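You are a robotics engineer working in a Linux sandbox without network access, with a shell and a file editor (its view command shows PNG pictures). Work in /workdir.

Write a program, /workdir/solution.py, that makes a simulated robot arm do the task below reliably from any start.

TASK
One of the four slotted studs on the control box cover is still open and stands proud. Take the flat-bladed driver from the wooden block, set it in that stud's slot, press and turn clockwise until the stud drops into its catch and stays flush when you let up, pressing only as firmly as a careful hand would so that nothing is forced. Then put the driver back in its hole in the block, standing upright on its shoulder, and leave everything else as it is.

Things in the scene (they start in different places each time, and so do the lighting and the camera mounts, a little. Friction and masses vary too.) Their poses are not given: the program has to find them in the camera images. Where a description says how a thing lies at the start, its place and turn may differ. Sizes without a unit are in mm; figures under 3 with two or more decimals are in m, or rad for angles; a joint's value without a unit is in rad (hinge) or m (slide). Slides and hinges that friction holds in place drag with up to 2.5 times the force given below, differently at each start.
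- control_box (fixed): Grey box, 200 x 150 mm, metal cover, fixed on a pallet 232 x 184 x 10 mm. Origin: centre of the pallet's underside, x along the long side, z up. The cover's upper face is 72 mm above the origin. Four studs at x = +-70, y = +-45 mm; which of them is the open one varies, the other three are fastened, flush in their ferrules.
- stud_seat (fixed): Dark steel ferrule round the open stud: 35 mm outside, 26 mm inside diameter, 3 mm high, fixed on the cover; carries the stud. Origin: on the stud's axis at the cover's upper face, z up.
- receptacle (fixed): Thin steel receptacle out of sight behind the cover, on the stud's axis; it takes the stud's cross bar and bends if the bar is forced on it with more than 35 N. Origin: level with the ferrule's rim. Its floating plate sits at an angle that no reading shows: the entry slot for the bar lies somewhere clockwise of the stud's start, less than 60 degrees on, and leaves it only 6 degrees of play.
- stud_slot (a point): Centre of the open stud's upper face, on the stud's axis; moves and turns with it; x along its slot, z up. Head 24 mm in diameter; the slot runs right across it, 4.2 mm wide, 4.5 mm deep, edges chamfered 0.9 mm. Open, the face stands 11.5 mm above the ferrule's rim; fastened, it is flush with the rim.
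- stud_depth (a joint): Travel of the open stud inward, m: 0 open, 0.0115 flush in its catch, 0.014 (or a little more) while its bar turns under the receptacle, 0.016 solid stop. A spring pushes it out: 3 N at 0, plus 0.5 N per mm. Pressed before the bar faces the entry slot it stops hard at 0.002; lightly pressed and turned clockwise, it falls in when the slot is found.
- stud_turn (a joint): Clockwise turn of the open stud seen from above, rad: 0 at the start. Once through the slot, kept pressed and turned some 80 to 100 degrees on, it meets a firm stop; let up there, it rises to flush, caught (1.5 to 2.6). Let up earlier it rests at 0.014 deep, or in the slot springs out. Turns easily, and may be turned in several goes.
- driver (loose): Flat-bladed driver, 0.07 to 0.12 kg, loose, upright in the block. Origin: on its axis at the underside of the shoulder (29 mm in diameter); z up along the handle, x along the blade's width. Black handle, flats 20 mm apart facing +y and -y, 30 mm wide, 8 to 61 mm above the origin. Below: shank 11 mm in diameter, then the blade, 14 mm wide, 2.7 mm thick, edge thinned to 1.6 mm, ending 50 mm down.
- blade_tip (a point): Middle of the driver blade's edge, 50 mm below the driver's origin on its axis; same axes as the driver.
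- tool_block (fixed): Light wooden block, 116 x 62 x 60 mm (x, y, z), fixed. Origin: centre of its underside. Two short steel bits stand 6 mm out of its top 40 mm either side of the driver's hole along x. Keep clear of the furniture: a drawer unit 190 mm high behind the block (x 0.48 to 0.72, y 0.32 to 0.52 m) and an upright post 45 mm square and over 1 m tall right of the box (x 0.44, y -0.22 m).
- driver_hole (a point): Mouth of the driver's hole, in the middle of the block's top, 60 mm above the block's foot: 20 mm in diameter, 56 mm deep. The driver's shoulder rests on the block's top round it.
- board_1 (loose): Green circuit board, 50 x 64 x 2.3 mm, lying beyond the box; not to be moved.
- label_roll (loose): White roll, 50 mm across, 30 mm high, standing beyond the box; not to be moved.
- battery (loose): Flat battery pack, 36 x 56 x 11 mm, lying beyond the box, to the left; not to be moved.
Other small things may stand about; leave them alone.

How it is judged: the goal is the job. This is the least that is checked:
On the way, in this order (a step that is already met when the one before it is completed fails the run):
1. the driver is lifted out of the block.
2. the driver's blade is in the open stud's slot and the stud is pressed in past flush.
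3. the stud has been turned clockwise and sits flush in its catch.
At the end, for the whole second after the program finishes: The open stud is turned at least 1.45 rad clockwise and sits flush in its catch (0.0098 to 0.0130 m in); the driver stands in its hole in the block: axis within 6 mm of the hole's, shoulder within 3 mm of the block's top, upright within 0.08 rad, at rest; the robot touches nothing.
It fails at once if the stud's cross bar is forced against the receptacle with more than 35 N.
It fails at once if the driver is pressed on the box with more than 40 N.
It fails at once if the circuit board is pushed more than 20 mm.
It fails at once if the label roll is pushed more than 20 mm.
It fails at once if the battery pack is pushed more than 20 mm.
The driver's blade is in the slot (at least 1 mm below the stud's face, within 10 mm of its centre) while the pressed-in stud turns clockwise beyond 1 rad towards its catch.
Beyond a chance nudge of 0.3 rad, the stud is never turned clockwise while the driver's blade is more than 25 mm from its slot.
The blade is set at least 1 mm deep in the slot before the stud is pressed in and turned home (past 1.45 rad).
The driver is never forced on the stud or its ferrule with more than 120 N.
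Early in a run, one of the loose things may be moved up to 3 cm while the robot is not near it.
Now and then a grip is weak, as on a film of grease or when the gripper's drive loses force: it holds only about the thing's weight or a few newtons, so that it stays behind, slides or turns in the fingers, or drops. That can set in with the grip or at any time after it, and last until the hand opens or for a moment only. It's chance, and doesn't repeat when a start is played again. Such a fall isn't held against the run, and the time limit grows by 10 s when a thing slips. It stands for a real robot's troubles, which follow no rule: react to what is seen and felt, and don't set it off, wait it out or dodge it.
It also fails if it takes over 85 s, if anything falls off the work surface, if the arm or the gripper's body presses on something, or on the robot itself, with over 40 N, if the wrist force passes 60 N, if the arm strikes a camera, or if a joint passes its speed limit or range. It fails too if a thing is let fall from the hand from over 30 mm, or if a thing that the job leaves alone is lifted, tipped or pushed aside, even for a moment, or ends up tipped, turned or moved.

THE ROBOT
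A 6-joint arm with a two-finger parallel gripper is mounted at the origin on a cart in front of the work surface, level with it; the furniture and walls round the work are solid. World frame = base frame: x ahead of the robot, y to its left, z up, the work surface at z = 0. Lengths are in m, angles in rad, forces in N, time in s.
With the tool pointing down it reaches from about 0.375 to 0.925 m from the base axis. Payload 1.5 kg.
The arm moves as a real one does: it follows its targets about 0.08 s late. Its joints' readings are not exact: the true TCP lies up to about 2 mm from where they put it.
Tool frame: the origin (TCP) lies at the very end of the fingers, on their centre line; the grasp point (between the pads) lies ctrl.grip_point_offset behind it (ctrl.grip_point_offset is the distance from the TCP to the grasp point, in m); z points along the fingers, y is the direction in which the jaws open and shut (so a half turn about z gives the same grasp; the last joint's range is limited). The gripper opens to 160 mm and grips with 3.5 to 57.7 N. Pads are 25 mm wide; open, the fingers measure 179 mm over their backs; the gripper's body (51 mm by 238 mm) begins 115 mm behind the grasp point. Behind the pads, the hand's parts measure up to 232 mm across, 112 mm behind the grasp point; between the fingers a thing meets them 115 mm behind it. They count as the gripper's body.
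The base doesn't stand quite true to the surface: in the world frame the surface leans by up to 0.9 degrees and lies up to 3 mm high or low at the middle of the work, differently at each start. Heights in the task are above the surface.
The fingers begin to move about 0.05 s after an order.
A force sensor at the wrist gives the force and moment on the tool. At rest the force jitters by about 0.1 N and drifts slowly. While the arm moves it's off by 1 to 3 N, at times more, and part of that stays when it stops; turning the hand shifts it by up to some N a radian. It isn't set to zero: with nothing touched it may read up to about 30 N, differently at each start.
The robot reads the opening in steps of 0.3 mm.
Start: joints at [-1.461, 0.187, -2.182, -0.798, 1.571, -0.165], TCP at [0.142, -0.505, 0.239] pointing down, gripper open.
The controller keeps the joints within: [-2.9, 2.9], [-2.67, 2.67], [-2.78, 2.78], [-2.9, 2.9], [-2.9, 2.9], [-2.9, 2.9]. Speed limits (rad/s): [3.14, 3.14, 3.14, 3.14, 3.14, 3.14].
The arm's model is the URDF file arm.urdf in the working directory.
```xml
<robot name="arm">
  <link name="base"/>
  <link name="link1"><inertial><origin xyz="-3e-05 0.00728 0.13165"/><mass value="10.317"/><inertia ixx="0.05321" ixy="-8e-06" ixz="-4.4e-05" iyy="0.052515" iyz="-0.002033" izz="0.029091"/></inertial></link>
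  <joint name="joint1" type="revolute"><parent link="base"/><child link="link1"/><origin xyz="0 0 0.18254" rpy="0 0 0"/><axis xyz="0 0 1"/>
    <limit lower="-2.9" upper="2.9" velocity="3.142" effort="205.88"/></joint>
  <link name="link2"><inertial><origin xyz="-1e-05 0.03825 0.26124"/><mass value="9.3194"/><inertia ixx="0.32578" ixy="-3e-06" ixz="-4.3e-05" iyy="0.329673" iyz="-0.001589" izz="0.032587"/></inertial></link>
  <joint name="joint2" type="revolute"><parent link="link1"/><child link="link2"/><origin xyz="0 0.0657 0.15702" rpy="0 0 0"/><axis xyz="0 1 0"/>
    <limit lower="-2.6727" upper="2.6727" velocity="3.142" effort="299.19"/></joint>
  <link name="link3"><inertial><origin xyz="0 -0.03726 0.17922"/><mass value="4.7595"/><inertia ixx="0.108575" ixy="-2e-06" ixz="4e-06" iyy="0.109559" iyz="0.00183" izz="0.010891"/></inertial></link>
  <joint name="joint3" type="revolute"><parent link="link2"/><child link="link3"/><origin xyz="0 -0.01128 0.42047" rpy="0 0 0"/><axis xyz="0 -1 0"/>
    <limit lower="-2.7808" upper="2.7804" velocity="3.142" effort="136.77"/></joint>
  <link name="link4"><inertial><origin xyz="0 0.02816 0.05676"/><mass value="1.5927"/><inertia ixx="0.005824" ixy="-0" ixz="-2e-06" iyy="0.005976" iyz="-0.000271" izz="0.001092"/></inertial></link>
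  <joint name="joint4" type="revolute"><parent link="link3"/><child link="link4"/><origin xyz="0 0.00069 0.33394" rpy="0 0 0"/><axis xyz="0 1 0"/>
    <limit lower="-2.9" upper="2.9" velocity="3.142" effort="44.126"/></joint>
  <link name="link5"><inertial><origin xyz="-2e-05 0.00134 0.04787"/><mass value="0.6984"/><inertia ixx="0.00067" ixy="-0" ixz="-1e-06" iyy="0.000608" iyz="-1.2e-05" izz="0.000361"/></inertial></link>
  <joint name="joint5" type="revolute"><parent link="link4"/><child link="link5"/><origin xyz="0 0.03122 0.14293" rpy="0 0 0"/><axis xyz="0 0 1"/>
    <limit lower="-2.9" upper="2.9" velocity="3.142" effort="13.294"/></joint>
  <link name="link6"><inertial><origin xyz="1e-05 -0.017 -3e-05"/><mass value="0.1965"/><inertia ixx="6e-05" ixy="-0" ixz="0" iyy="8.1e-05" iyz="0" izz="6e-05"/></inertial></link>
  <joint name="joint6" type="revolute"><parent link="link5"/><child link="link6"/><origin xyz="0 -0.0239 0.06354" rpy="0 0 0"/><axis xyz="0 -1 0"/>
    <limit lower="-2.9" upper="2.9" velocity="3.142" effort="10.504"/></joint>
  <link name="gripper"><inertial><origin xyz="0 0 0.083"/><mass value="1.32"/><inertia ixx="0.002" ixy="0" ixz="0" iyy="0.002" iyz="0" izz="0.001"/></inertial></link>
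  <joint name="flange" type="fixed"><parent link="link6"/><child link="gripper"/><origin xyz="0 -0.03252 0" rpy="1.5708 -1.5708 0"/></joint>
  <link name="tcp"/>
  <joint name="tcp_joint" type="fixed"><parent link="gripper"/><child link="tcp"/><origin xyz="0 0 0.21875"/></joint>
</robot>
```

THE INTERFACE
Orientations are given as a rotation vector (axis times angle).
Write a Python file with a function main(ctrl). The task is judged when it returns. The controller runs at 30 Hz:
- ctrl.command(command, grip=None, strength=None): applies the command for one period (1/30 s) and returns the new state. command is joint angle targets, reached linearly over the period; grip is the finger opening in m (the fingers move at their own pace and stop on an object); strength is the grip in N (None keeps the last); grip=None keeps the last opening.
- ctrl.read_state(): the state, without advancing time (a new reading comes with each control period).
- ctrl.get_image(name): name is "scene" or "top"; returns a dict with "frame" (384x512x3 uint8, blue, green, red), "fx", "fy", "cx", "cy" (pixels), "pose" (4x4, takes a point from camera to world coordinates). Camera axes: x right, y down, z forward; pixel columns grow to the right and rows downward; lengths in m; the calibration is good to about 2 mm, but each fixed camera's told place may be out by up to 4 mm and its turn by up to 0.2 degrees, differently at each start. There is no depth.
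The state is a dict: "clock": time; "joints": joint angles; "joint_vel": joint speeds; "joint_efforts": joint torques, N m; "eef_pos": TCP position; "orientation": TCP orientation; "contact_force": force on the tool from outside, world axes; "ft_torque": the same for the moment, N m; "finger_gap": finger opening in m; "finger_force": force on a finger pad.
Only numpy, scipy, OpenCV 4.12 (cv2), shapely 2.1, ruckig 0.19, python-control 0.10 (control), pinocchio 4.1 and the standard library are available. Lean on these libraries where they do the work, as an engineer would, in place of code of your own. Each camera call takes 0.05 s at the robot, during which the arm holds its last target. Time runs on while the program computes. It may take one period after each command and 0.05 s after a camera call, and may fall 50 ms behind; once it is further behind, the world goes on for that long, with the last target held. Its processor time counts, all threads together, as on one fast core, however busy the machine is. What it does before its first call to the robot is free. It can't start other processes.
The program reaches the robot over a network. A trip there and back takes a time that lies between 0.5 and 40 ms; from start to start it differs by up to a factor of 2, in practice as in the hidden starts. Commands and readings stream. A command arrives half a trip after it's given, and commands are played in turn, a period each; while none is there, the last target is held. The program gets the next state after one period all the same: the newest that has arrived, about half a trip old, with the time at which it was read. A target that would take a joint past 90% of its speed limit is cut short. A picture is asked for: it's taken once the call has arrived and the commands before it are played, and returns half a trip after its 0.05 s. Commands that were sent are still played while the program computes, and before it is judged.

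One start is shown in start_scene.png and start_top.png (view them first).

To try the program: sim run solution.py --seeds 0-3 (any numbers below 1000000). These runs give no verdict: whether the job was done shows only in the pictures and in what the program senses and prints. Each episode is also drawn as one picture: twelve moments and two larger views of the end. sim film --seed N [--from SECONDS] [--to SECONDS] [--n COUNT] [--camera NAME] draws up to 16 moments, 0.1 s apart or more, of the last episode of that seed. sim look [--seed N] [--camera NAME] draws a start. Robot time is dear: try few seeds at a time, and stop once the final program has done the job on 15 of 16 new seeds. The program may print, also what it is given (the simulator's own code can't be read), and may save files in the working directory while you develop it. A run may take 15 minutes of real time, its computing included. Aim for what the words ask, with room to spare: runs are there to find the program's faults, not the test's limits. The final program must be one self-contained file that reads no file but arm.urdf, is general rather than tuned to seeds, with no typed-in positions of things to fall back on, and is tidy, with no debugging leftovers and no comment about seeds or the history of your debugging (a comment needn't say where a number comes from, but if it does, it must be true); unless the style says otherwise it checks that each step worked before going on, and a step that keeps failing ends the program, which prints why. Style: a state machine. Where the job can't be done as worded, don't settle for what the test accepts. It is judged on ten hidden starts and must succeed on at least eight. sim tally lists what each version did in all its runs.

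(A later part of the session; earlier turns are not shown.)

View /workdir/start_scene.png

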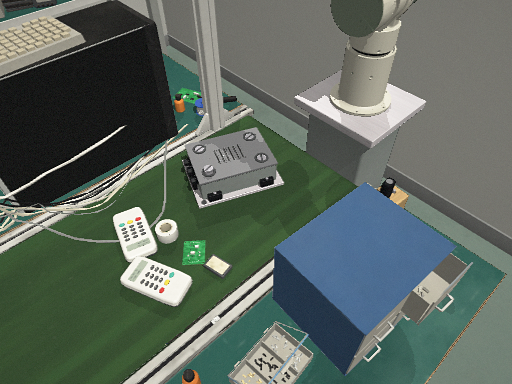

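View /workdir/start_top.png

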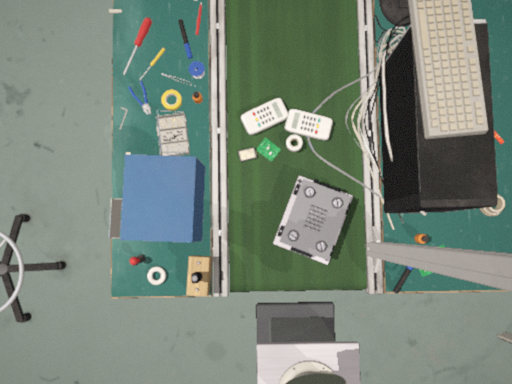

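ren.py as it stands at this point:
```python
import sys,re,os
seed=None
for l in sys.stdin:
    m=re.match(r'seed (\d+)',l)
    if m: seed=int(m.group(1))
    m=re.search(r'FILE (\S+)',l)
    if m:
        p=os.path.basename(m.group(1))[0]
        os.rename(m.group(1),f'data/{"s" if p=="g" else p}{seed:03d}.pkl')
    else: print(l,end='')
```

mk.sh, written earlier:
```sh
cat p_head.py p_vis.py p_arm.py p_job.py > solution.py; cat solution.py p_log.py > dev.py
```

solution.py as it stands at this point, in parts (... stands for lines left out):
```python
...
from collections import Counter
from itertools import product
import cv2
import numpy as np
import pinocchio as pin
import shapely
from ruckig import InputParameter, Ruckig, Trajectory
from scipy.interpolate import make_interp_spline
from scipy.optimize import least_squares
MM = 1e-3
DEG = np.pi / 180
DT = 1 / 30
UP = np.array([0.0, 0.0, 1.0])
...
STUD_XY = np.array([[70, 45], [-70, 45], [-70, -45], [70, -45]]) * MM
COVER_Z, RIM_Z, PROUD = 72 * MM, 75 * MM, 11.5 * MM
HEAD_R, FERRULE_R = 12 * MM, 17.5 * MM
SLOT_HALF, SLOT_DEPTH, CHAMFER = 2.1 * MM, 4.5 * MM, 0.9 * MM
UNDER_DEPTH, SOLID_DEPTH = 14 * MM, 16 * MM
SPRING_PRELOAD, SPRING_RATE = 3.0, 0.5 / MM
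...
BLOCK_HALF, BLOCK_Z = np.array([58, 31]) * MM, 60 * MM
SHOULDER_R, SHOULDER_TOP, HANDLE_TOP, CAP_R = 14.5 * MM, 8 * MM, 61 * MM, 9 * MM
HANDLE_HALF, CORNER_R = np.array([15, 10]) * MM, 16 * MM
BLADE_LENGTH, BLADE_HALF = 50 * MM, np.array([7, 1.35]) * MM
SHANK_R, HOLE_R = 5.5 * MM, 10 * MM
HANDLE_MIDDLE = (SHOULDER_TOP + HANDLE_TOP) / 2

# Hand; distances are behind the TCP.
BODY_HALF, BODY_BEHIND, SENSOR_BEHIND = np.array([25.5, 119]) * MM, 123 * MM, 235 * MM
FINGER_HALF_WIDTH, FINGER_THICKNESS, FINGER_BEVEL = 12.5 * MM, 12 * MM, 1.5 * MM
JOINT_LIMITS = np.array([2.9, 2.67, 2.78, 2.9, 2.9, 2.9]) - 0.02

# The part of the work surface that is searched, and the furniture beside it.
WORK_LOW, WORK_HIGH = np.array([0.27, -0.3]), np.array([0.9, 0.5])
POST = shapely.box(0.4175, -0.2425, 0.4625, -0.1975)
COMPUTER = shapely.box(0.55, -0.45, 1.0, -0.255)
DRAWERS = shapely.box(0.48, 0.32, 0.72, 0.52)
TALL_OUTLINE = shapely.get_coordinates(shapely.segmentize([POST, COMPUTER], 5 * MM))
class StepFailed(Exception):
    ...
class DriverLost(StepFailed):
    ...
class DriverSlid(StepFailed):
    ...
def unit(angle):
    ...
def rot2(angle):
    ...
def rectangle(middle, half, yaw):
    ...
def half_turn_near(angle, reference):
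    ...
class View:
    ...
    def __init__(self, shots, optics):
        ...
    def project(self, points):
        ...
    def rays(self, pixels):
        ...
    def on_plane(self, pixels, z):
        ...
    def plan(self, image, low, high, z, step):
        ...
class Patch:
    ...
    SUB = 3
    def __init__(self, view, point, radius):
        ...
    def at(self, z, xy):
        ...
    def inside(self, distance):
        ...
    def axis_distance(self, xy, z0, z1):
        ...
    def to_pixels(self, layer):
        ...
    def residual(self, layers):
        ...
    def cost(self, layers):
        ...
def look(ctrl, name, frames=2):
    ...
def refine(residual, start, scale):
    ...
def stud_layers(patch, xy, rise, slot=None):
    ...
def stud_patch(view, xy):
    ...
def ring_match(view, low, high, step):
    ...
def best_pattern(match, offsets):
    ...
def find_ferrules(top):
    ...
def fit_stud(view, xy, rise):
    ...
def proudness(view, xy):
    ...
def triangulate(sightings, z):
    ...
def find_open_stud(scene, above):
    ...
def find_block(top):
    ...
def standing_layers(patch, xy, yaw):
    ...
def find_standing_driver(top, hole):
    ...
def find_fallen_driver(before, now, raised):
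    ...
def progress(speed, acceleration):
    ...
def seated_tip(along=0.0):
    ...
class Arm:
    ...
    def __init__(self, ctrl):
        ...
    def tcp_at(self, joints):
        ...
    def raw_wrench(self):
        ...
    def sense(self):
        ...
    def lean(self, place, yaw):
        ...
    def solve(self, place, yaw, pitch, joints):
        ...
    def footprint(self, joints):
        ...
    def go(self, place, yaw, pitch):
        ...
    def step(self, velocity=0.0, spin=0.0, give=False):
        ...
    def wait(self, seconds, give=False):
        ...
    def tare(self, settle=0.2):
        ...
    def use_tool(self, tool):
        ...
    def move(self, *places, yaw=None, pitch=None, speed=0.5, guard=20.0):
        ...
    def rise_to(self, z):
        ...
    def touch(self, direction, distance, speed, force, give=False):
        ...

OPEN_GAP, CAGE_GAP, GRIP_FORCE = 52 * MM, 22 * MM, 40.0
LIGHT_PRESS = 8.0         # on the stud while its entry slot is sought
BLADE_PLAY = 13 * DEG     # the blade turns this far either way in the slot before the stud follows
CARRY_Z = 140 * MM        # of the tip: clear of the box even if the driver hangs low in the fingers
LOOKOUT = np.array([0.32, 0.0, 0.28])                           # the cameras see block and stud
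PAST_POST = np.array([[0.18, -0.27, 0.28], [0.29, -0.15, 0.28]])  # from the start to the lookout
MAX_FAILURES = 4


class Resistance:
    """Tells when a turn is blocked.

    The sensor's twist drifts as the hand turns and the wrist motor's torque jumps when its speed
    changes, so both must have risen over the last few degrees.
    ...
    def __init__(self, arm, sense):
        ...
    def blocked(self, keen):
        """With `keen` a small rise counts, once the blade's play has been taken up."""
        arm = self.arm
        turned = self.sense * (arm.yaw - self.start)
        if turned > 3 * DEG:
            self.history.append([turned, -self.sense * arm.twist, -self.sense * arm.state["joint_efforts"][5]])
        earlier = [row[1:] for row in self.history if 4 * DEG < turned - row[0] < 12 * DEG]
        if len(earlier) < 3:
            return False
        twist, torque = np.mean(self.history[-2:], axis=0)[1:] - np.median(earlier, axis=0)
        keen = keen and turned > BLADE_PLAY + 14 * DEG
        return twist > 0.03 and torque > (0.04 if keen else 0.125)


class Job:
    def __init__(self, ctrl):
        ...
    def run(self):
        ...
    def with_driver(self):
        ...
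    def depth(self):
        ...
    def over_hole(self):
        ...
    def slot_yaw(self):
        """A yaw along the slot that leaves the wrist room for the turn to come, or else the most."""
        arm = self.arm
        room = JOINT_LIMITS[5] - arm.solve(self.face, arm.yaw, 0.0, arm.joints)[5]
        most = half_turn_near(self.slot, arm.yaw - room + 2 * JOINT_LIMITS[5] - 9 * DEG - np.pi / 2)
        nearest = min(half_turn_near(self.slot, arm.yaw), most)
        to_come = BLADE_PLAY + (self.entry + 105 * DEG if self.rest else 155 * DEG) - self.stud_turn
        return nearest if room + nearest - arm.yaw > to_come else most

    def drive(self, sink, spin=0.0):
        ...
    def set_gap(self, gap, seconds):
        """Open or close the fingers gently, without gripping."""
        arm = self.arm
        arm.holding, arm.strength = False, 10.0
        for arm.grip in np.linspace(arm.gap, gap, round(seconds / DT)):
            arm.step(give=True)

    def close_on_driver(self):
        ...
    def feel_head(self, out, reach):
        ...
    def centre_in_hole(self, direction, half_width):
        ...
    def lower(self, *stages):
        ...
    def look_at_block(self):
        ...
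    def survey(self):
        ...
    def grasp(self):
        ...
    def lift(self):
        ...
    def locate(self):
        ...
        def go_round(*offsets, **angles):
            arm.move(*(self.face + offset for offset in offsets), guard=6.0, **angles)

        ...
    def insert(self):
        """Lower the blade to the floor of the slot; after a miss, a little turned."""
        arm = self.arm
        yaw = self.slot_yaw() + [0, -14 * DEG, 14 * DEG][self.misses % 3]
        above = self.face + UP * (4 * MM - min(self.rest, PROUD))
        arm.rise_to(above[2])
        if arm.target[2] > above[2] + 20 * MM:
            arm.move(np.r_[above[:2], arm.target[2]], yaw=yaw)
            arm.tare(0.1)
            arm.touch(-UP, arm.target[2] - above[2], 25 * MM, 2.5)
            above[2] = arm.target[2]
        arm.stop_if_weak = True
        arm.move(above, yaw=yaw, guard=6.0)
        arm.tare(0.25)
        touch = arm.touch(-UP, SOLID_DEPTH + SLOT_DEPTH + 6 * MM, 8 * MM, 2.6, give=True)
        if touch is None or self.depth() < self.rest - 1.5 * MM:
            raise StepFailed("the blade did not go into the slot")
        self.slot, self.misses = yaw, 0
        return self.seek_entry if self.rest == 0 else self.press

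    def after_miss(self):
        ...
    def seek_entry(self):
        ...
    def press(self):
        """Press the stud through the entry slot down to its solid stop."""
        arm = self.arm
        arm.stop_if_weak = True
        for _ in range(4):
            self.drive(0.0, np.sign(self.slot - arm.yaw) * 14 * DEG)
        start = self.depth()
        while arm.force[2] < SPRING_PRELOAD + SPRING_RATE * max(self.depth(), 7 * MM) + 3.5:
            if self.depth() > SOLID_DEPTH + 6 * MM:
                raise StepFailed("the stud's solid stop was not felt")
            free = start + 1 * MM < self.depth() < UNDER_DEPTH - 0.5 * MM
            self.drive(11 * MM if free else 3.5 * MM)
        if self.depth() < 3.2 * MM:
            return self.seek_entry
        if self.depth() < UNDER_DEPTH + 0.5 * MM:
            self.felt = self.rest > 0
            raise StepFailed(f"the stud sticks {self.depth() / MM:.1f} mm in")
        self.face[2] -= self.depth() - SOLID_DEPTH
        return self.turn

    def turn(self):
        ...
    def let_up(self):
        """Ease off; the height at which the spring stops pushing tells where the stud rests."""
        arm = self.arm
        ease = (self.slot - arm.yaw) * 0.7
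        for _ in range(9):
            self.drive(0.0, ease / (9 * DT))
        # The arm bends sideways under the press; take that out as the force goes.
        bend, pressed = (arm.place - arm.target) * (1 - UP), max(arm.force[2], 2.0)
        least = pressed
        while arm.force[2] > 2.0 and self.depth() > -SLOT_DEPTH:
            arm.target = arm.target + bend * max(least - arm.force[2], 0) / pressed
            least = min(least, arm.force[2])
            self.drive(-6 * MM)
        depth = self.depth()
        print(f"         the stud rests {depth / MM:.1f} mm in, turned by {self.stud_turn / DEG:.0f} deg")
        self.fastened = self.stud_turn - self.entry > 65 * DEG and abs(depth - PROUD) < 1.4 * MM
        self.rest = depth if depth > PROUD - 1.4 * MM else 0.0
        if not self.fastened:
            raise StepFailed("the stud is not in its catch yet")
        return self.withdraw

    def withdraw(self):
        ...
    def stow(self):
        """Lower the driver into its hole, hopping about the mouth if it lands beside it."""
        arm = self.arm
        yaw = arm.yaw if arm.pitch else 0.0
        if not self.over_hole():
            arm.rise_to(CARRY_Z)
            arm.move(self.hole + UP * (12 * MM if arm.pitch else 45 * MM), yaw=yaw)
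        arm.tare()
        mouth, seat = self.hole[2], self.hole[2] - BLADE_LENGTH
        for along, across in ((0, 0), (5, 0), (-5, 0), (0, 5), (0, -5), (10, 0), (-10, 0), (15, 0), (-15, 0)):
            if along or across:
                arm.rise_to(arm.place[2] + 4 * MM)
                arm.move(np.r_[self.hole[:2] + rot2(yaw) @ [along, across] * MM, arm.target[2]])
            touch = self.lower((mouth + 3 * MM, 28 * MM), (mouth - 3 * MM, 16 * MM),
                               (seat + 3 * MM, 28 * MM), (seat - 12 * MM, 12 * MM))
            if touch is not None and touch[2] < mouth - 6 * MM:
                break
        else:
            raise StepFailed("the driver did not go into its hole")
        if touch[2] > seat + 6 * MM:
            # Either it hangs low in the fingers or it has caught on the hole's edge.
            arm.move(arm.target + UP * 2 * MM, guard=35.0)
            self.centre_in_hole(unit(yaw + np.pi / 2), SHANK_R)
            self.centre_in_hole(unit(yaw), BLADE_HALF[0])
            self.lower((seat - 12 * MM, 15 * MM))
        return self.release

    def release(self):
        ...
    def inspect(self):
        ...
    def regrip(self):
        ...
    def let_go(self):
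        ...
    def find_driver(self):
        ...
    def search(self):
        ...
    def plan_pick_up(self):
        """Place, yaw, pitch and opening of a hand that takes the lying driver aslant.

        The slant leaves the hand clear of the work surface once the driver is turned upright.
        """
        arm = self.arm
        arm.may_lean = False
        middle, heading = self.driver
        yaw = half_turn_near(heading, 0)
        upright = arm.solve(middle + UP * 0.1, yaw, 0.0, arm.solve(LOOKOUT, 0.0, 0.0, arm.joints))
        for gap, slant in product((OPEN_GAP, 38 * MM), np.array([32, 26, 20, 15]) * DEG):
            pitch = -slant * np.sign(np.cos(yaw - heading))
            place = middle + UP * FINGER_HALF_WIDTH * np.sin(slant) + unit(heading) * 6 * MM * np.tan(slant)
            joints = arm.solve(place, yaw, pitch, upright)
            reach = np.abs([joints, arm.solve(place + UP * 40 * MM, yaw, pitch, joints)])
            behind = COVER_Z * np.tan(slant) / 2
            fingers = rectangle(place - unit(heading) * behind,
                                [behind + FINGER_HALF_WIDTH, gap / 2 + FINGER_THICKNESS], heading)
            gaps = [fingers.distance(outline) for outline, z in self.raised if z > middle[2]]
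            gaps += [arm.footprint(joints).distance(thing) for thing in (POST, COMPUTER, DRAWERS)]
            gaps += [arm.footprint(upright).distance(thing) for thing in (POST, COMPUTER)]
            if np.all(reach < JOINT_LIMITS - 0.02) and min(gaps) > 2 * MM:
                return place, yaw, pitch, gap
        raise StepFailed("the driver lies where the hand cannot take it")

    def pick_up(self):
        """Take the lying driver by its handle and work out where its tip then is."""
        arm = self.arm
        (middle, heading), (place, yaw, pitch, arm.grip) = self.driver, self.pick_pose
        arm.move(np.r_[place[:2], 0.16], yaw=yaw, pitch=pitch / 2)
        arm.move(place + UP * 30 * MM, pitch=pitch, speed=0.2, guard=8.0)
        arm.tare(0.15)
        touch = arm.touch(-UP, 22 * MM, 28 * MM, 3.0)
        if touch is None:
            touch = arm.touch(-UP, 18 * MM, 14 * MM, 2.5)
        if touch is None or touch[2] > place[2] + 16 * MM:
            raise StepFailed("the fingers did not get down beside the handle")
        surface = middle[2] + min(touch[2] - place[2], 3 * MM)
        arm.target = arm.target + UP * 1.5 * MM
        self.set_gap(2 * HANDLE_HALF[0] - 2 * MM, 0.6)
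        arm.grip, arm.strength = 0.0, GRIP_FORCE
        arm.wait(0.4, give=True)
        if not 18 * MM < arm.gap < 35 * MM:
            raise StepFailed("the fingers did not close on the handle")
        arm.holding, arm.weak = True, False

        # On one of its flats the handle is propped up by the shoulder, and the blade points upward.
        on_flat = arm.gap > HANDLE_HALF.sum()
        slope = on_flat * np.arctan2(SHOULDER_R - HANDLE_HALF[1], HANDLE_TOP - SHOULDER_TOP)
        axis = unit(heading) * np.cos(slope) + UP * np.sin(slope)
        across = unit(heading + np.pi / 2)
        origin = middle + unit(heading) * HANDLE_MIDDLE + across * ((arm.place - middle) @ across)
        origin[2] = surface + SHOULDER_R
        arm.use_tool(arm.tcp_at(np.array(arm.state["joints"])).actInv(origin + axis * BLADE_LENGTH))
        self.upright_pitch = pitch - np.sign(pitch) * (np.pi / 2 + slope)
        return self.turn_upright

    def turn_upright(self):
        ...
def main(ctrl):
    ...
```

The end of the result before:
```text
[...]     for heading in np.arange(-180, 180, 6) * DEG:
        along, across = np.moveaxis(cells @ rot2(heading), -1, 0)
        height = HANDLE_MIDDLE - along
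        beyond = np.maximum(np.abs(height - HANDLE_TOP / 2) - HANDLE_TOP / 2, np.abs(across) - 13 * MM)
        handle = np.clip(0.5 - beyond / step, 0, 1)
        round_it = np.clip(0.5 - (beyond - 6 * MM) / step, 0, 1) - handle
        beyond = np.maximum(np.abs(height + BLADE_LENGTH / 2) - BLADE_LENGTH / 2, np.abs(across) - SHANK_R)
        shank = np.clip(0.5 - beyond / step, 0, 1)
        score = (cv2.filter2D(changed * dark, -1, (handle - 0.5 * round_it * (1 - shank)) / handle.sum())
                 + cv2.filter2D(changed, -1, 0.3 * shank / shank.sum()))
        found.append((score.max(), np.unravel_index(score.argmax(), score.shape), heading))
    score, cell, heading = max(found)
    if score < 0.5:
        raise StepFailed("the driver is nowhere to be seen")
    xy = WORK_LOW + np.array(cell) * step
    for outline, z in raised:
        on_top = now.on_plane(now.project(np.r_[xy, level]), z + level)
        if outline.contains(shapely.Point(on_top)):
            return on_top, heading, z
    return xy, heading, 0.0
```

```bash
cd /workdir && python3 - <<'E'
import re
s=open('p_job.py').read()
def rep(a,b):
    global s
    assert s.count(a)==1,(a,s.count(a))
    s=s.replace(a,b)
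rep("guard=6.0, **angles)","guard=10.0, **angles)")
rep("arm.move(above, yaw=yaw, guard=6.0)","arm.move(above, yaw=yaw, guard=12.0)")
rep("""            self.history.append([turned, -self.sense * arm.twist, -self.sense * arm.state["joint_efforts"][5]])
""","""            motor = arm.state["joint_efforts"][5]
            self.history.append([turned, -self.sense * arm.twist, -self.sense * motor])
""")
rep("""        for arm.grip in np.linspace(arm.gap, gap, round(seconds / DT)):
            arm.step(give=True)
""","""        for opening in np.linspace(arm.gap, gap, round(seconds / DT)):
            arm.grip = opening
            arm.step(give=True)
""")
rep("""        (middle, heading), (place, yaw, pitch, arm.grip) = self.driver, self.pick_pose
""","""        middle, heading = self.driver
        place, yaw, pitch, opening = self.pick_pose
        arm.grip = opening
""")
rep("""        self.face[2] -= self.depth() - SOLID_DEPTH
""","""        self.face[2] -= self.depth() - SOLID_DEPTH  # the solid stop is the best mark for depths
""")
rep("""        least = pressed
        while arm.force[2] > 2.0 and""","""        least, light = pressed, np.clip(pressed - 9.0, 2.0, 4.0)
        while arm.force[2] > light and""")
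rep("""        for along, across in ((0, 0), (5, 0), (-5, 0), (0, 5), (0, -5), (10, 0), (-10, 0), (15, 0), (-15, 0)):
""","""        for along, across in HOPS:
""")
rep("rot2(yaw) @ [along, across] * MM, arm.target[2]])","rot2(yaw) @ [along, across], arm.target[2]])")
rep("MAX_FAILURES = 4\n","""HOPS = np.array([[0, 0], [5, 0], [-5, 0], [0, 5], [0, -5],      # tries round the hole's mouth
                 [10, 0], [-10, 0], [15, 0], [-15, 0]]) * MM
MAX_FAILURES = 4
""")
open('p_job.py','w').write(s)
E
sh mk.sh; awk 'length>108{print FILENAME": "FNR": "length}' solution.py; python3 -m pyflakes solution.py 2>&1 | head; cat fault.py; cat pl.py; ls data | tail -5
```

```text
solution.py: 996: 109
import sys
# usage: fault.py STATE DELAY GRIP DURATION  (grip 'weak' = least strength until the hand opens)
st,delay,grip,dur=sys.argv[1:5]
s=open('dev.py').read()+f'''
_cur=[None,0,None,False]
import builtins
def print(*a,**k):
    if a and isinstance(a[0],str) and a[0].endswith(' s  {st}') and _cur[0] is None: _cur[0]=float(a[0].split()[0])
    builtins.print(*a,**k)
_cmd=_Rec.command
def _faulty(s,q,grip=None,strength=None):
    t=s.log[-1][1]['clock'] if s.log else 0
    if _cur[0] is not None and t>_cur[0]+{delay} and not _cur[3]:
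        if {grip!r}=='weak':
            if grip>0.001: _cur[3]=True
            else: strength=3.5
        elif {grip!r}=='grease':
            if grip>0.001: _cur[3]=True
            else: grip=0.0206
        elif t<_cur[0]+{delay}+{dur}: grip=float({grip!r})
    r=_cmd(s,q,grip,strength)
    if {len(sys.argv)>5}: r=dict(r,finger_force=40.)
    return r
_Rec.command=_faulty
'''
open('devf.py','w').write(s)
import pickle,sys,numpy as np,pinocchio as pin,cv2
m=pin.buildModelFromUrdf('arm.urdf');d=m.createData();f=m.getFrameId('tcp')
def load(seed):
    log,ims=pickle.load(open(f'data/r{seed:03d}.pkl','rb'))
    g=lambda k:np.array([l[1][k] for l in log])
    P=[];Y=[]
    for l in log:
        pin.framesForwardKinematics(m,d,l[0]);P.append(d.oMf[f].translation.copy());R=d.oMf[f].rotation;Y.append(np.arctan2(R[1,0],R[0,0]))
    ym=[np.arctan2(*pin.exp3(np.array(o))[[1,0],0]) for o in g('orientation')]
    return dict(t=g('clock'),p=g('eef_pos'),pc=np.array(P),yc=np.degrees(np.unwrap(Y)),y=np.degrees(np.unwrap(ym)),F=g('contact_force'),M=g('ft_torque'),gap=g('finger_gap'),ff=g('finger_force'),q=g('joints'),qc=np.array([l[0] for l in log]),ims=ims,o=g('orientation'))
def plot(t,rows,out='pics/a.png',W=1700,H=170):
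    I=np.full((H*len(rows)+20,W,3),255,'u1');X=lambda t_:70+(t_-t[0])/(t[-1]-t[0])*(W-80)
    st=[s for s in(.2,.5,1,2,5,10) if (t[-1]-t[0])/s<30][0]
    for k in np.arange(np.ceil(t[0]/st)*st,t[-1],st):
        cv2.line(I,(int(X(k)),0),(int(X(k)),H*len(rows)),(225,)*3);cv2.putText(I,'%g'%round(k,1),(int(X(k))-10,H*len(rows)+14),0,.4,(0,0,0))
    for i,(n,y) in enumerate(rows):
        y=np.array(y).reshape(len(t),-1);lo,hi=y.min(),y.max()+1e-9;Yf=lambda v:i*H+H-10-(v-lo)/(hi-lo)*(H-20)
        s=10**np.floor(np.log10((hi-lo)/2));s*=(1 if (hi-lo)/s<6 else 2 if (hi-lo)/s<12 else 5)
        for v in np.arange(np.ceil(lo/s)*s,hi,s):
            cv2.line(I,(70,int(Yf(v))),(W,int(Yf(v))),(225,)*3);cv2.putText(I,'%.4g'%round(v,6),(2,int(Yf(v))+4),0,.4,(0,0,0))
        for j in range(y.shape[1]): cv2.polylines(I,[np.c_[X(t),Yf(y[:,j])].astype('i4')],False,[(0,0,220),(0,150,0),(220,0,0),(0,0,0)][j],1,cv2.LINE_AA)
        cv2.putText(I,n,(80,i*H+16),0,.5,(0,0,0));cv2.line(I,(0,i*H),(W,i*H),(0,0,0))
    cv2.imwrite(out,I)
if __name__=='__main__':
    L=load(int(sys.argv[1]));a,b=float(sys.argv[2]),float(sys.argv[3]);k=(L['t']>=a)&(L['t']<=b);L={n:v[k] for n,v in L.items() if n!='ims'}
    plot(L['t'],[('xy-xy0 mm',(L['p']-L['p'][0])[:,:2]*1e3),('z,zc',np.c_[L['p'][:,2],L['pc'][:,2]]*1e3),('p-pc',((L['p']-L['pc'])*1e3).clip(-3,3)),('yaw',np.c_[L['y'],L['yc']]),('F',L['F']-L['F'][0]),('Mxy',(L['M']-L['M'][0])[:,:2]),('Mz',(L['M']-L['M'][0])[:,2]),('gap, ff',np.c_[L['gap']*1e3,L['ff']])],sys.argv[4] if len(sys.argv)>4 else 'pics/a.png')
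s015.pkl
s016.pkl
s017.pkl
s018.pkl
s019.pkl
```

```bash
cd /workdir && sed -n 996p solution.py; sed 's/JOINT_LIMITS = np.array(\[2.9, 2.67, 2.78, 2.9, 2.9, 2.9\])/JOINT_LIMITS = np.array([2.9, 2.67, 2.78, 2.9, 2.9, 2.25])/' dev.py > devw.py; grep -n "^JOINT_LIMITS" devw.py; python3 - <<'E'
import pl,numpy as np
for s in (5,6,7):
    L=pl.load(s); print(s, L['q'][:,5].min(), L['q'][:,5].max())
E
```

```text
        print(f"         the driver stands {np.linalg.norm(standing[0]) / MM:.1f} mm from the hole's middle")
42:JOINT_LIMITS = np.array([2.9, 2.67, 2.78, 2.9, 2.9, 2.25]) - 0.02
5 -2.697051268216876 0.6409053275937032
6 -0.32722496099797893 2.4744038477680457
7 -0.3515273737247214 2.3016034762724757
```

```bash
cd /workdir && sed -i 's/2.9, 2.9, 2.25\])/2.9, 2.9, 2.2])/' devw.py && sim run devw.py --seeds 7 | python3 ren.py
```

```text
seed 7: ran (49.47 s, 0.22 s of it while the program computed)
  peaks (forces smoothed over 0.04 s; joint_speed as a share of its limit): {'wrist_N': 16.29, 'joint_speed': 0.59}
  printed:
      0.0 s  survey
             open stud at [0.458  0.0218 0.0862], slot at -4 deg
      3.1 s  grasp
      7.4 s  lift
             lift failed: the grip has lost its force
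      7.5 s  regrip
      9.3 s  lift
     11.8 s  locate
     25.1 s  insert
     27.2 s  seek_entry
     30.2 s  press
     32.5 s  turn
     36.4 s  let_up
             the stud rests 11.1 mm in, turned by 115 deg
     37.6 s  withdraw
     38.6 s  stow
     44.9 s  release
     46.4 s  inspect
             the driver stands 0.7 mm from the hole's middle
    Done: the stud is flush in its catch and the driver stands in its block.
seed 7 drawn, picture: /workdir/pics/film_43_7.png
1 run
```

```bash
cd /workdir && sed -i 's/return nearest if room + nearest - arm.yaw > to_come else most/return nearest if not self.rest or room + nearest - arm.yaw > to_come else most/; s/2.9, 2.9, 2.2\])/2.9, 2.9, 1.9])/' devw.py && python3 - <<'E'
import pl,numpy as np
L=pl.load(7); print(L['q'][:,5].min(), L['q'][:,5].max()); print(np.c_[L['t'],L['q'][:,5],L['y']][::45].round(2))
E
```

```text
-0.3515226158109914 2.152379333858711
[[ 2.0000e-02 -1.7000e-01 -7.4250e+01]
 [ 2.0500e+00  6.0000e-02 -3.0400e+01]
 [ 3.5500e+00  4.4000e-01  8.9300e+00]
 [ 5.0500e+00  4.4000e-01  8.9700e+00]
 [ 6.5500e+00  5.7000e-01  1.4700e+00]
 [ 8.0500e+00  5.7000e-01  1.4500e+00]
 [ 9.5500e+00  5.7000e-01  1.4600e+00]
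 [ 1.1050e+01  5.7000e-01  1.4200e+00]
 [ 1.2550e+01  1.0100e+00 -4.1580e+01]
 [ 1.4050e+01  1.5000e+00 -9.4130e+01]
 [ 1.5550e+01  1.5000e+00 -9.4170e+01]
 [ 1.7050e+01  1.5000e+00 -9.4220e+01]
 [ 1.8550e+01  1.5000e+00 -9.4110e+01]
 [ 2.0050e+01  1.0800e+00 -6.8750e+01]
 [ 2.1550e+01 -2.0000e-02 -4.0700e+00]
 [ 2.3050e+01 -3.0000e-02 -4.0600e+00]
 [ 2.4550e+01 -7.0000e-02 -4.1100e+00]
 [ 2.6050e+01 -7.0000e-02 -4.1600e+00]
 [ 2.7550e+01 -7.0000e-02 -4.1500e+00]
 [ 2.9050e+01  2.0000e-01 -1.9530e+01]
 [ 3.0550e+01  5.1000e-01 -3.7490e+01]
 [ 3.2050e+01  5.1000e-01 -3.7480e+01]
 [ 3.3550e+01  9.7000e-01 -6.3730e+01]
 [ 3.5050e+01  1.7700e+00 -1.0969e+02]
 [ 3.6550e+01  2.1100e+00 -1.2934e+02]
 [ 3.8050e+01  2.0000e+00 -1.2323e+02]
 [ 3.9550e+01  1.9900e+00 -1.2236e+02]
 [ 4.1050e+01  6.0000e-01 -1.0000e-02]
 [ 4.2550e+01  6.0000e-01 -1.0000e-02]
 [ 4.4050e+01  6.0000e-01  1.0000e-02]
 [ 4.5550e+01  6.0000e-01  0.0000e+00]
 [ 4.7050e+01  3.6000e-01  1.9000e-01]]
```

```bash
cd /workdir && sim run devw.py --seeds 7 | python3 ren.py
```

```text
seed 7: ran (56.68 s, 0.26 s of it while the program computed)
  peaks (forces smoothed over 0.04 s; joint_speed as a share of its limit): {'wrist_N': 16.66, 'joint_speed': 0.6}
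  printed:
      0.0 s  survey
             open stud at [0.458  0.0218 0.0862], slot at -4 deg
      3.1 s  grasp
      7.4 s  lift
      9.8 s  locate
     23.2 s  insert
     25.3 s  seek_entry
     28.4 s  press
     30.6 s  turn
     33.3 s  let_up
             the stud rests 13.6 mm in, turned by 98 deg
             let_up failed: the stud is not in its catch yet
     34.2 s  withdraw
     35.2 s  insert
     39.4 s  press
     40.9 s  turn
     43.3 s  let_up
             the stud rests 11.1 mm in, turned by 123 deg
     44.7 s  withdraw
     45.7 s  stow
     52.0 s  release
     53.5 s  inspect
             the driver stands 0.8 mm from the hole's middle
    Done: the stud is flush in its catch and the driver stands in its block.
seed 7 drawn, picture: /workdir/pics/film_44_7.png
1 run
```

```bash
cd /workdir && python3 - <<'E'
s=open('p_job.py').read()
a="""        print(f"         the driver stands {np.linalg.norm(standing[0]) / MM:.1f} mm from the hole's middle")
"""
b="""        print(f"         the driver stands {np.linalg.norm(standing[0]) / MM:.1f} mm off centre")
"""
assert a in s
open('p_job.py','w').write(s.replace(a,b))
E
sh mk.sh; python3 - <<'E'
import re
s=open('solution.py').read()
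print(re.findall(r'\n{4,}.{0,60}',s))
E
sed -n 76,86p solution.py
```

```text
[]


def half_turn_near(angle, reference):
    """The angle, give or take half turns, that is nearest the reference."""
    return reference + (angle - reference + np.pi / 2) % np.pi - np.pi / 2


# ---------------------------------------------------------------- vision

class View:
    """A calibrated picture, averaged over some frames."""
```

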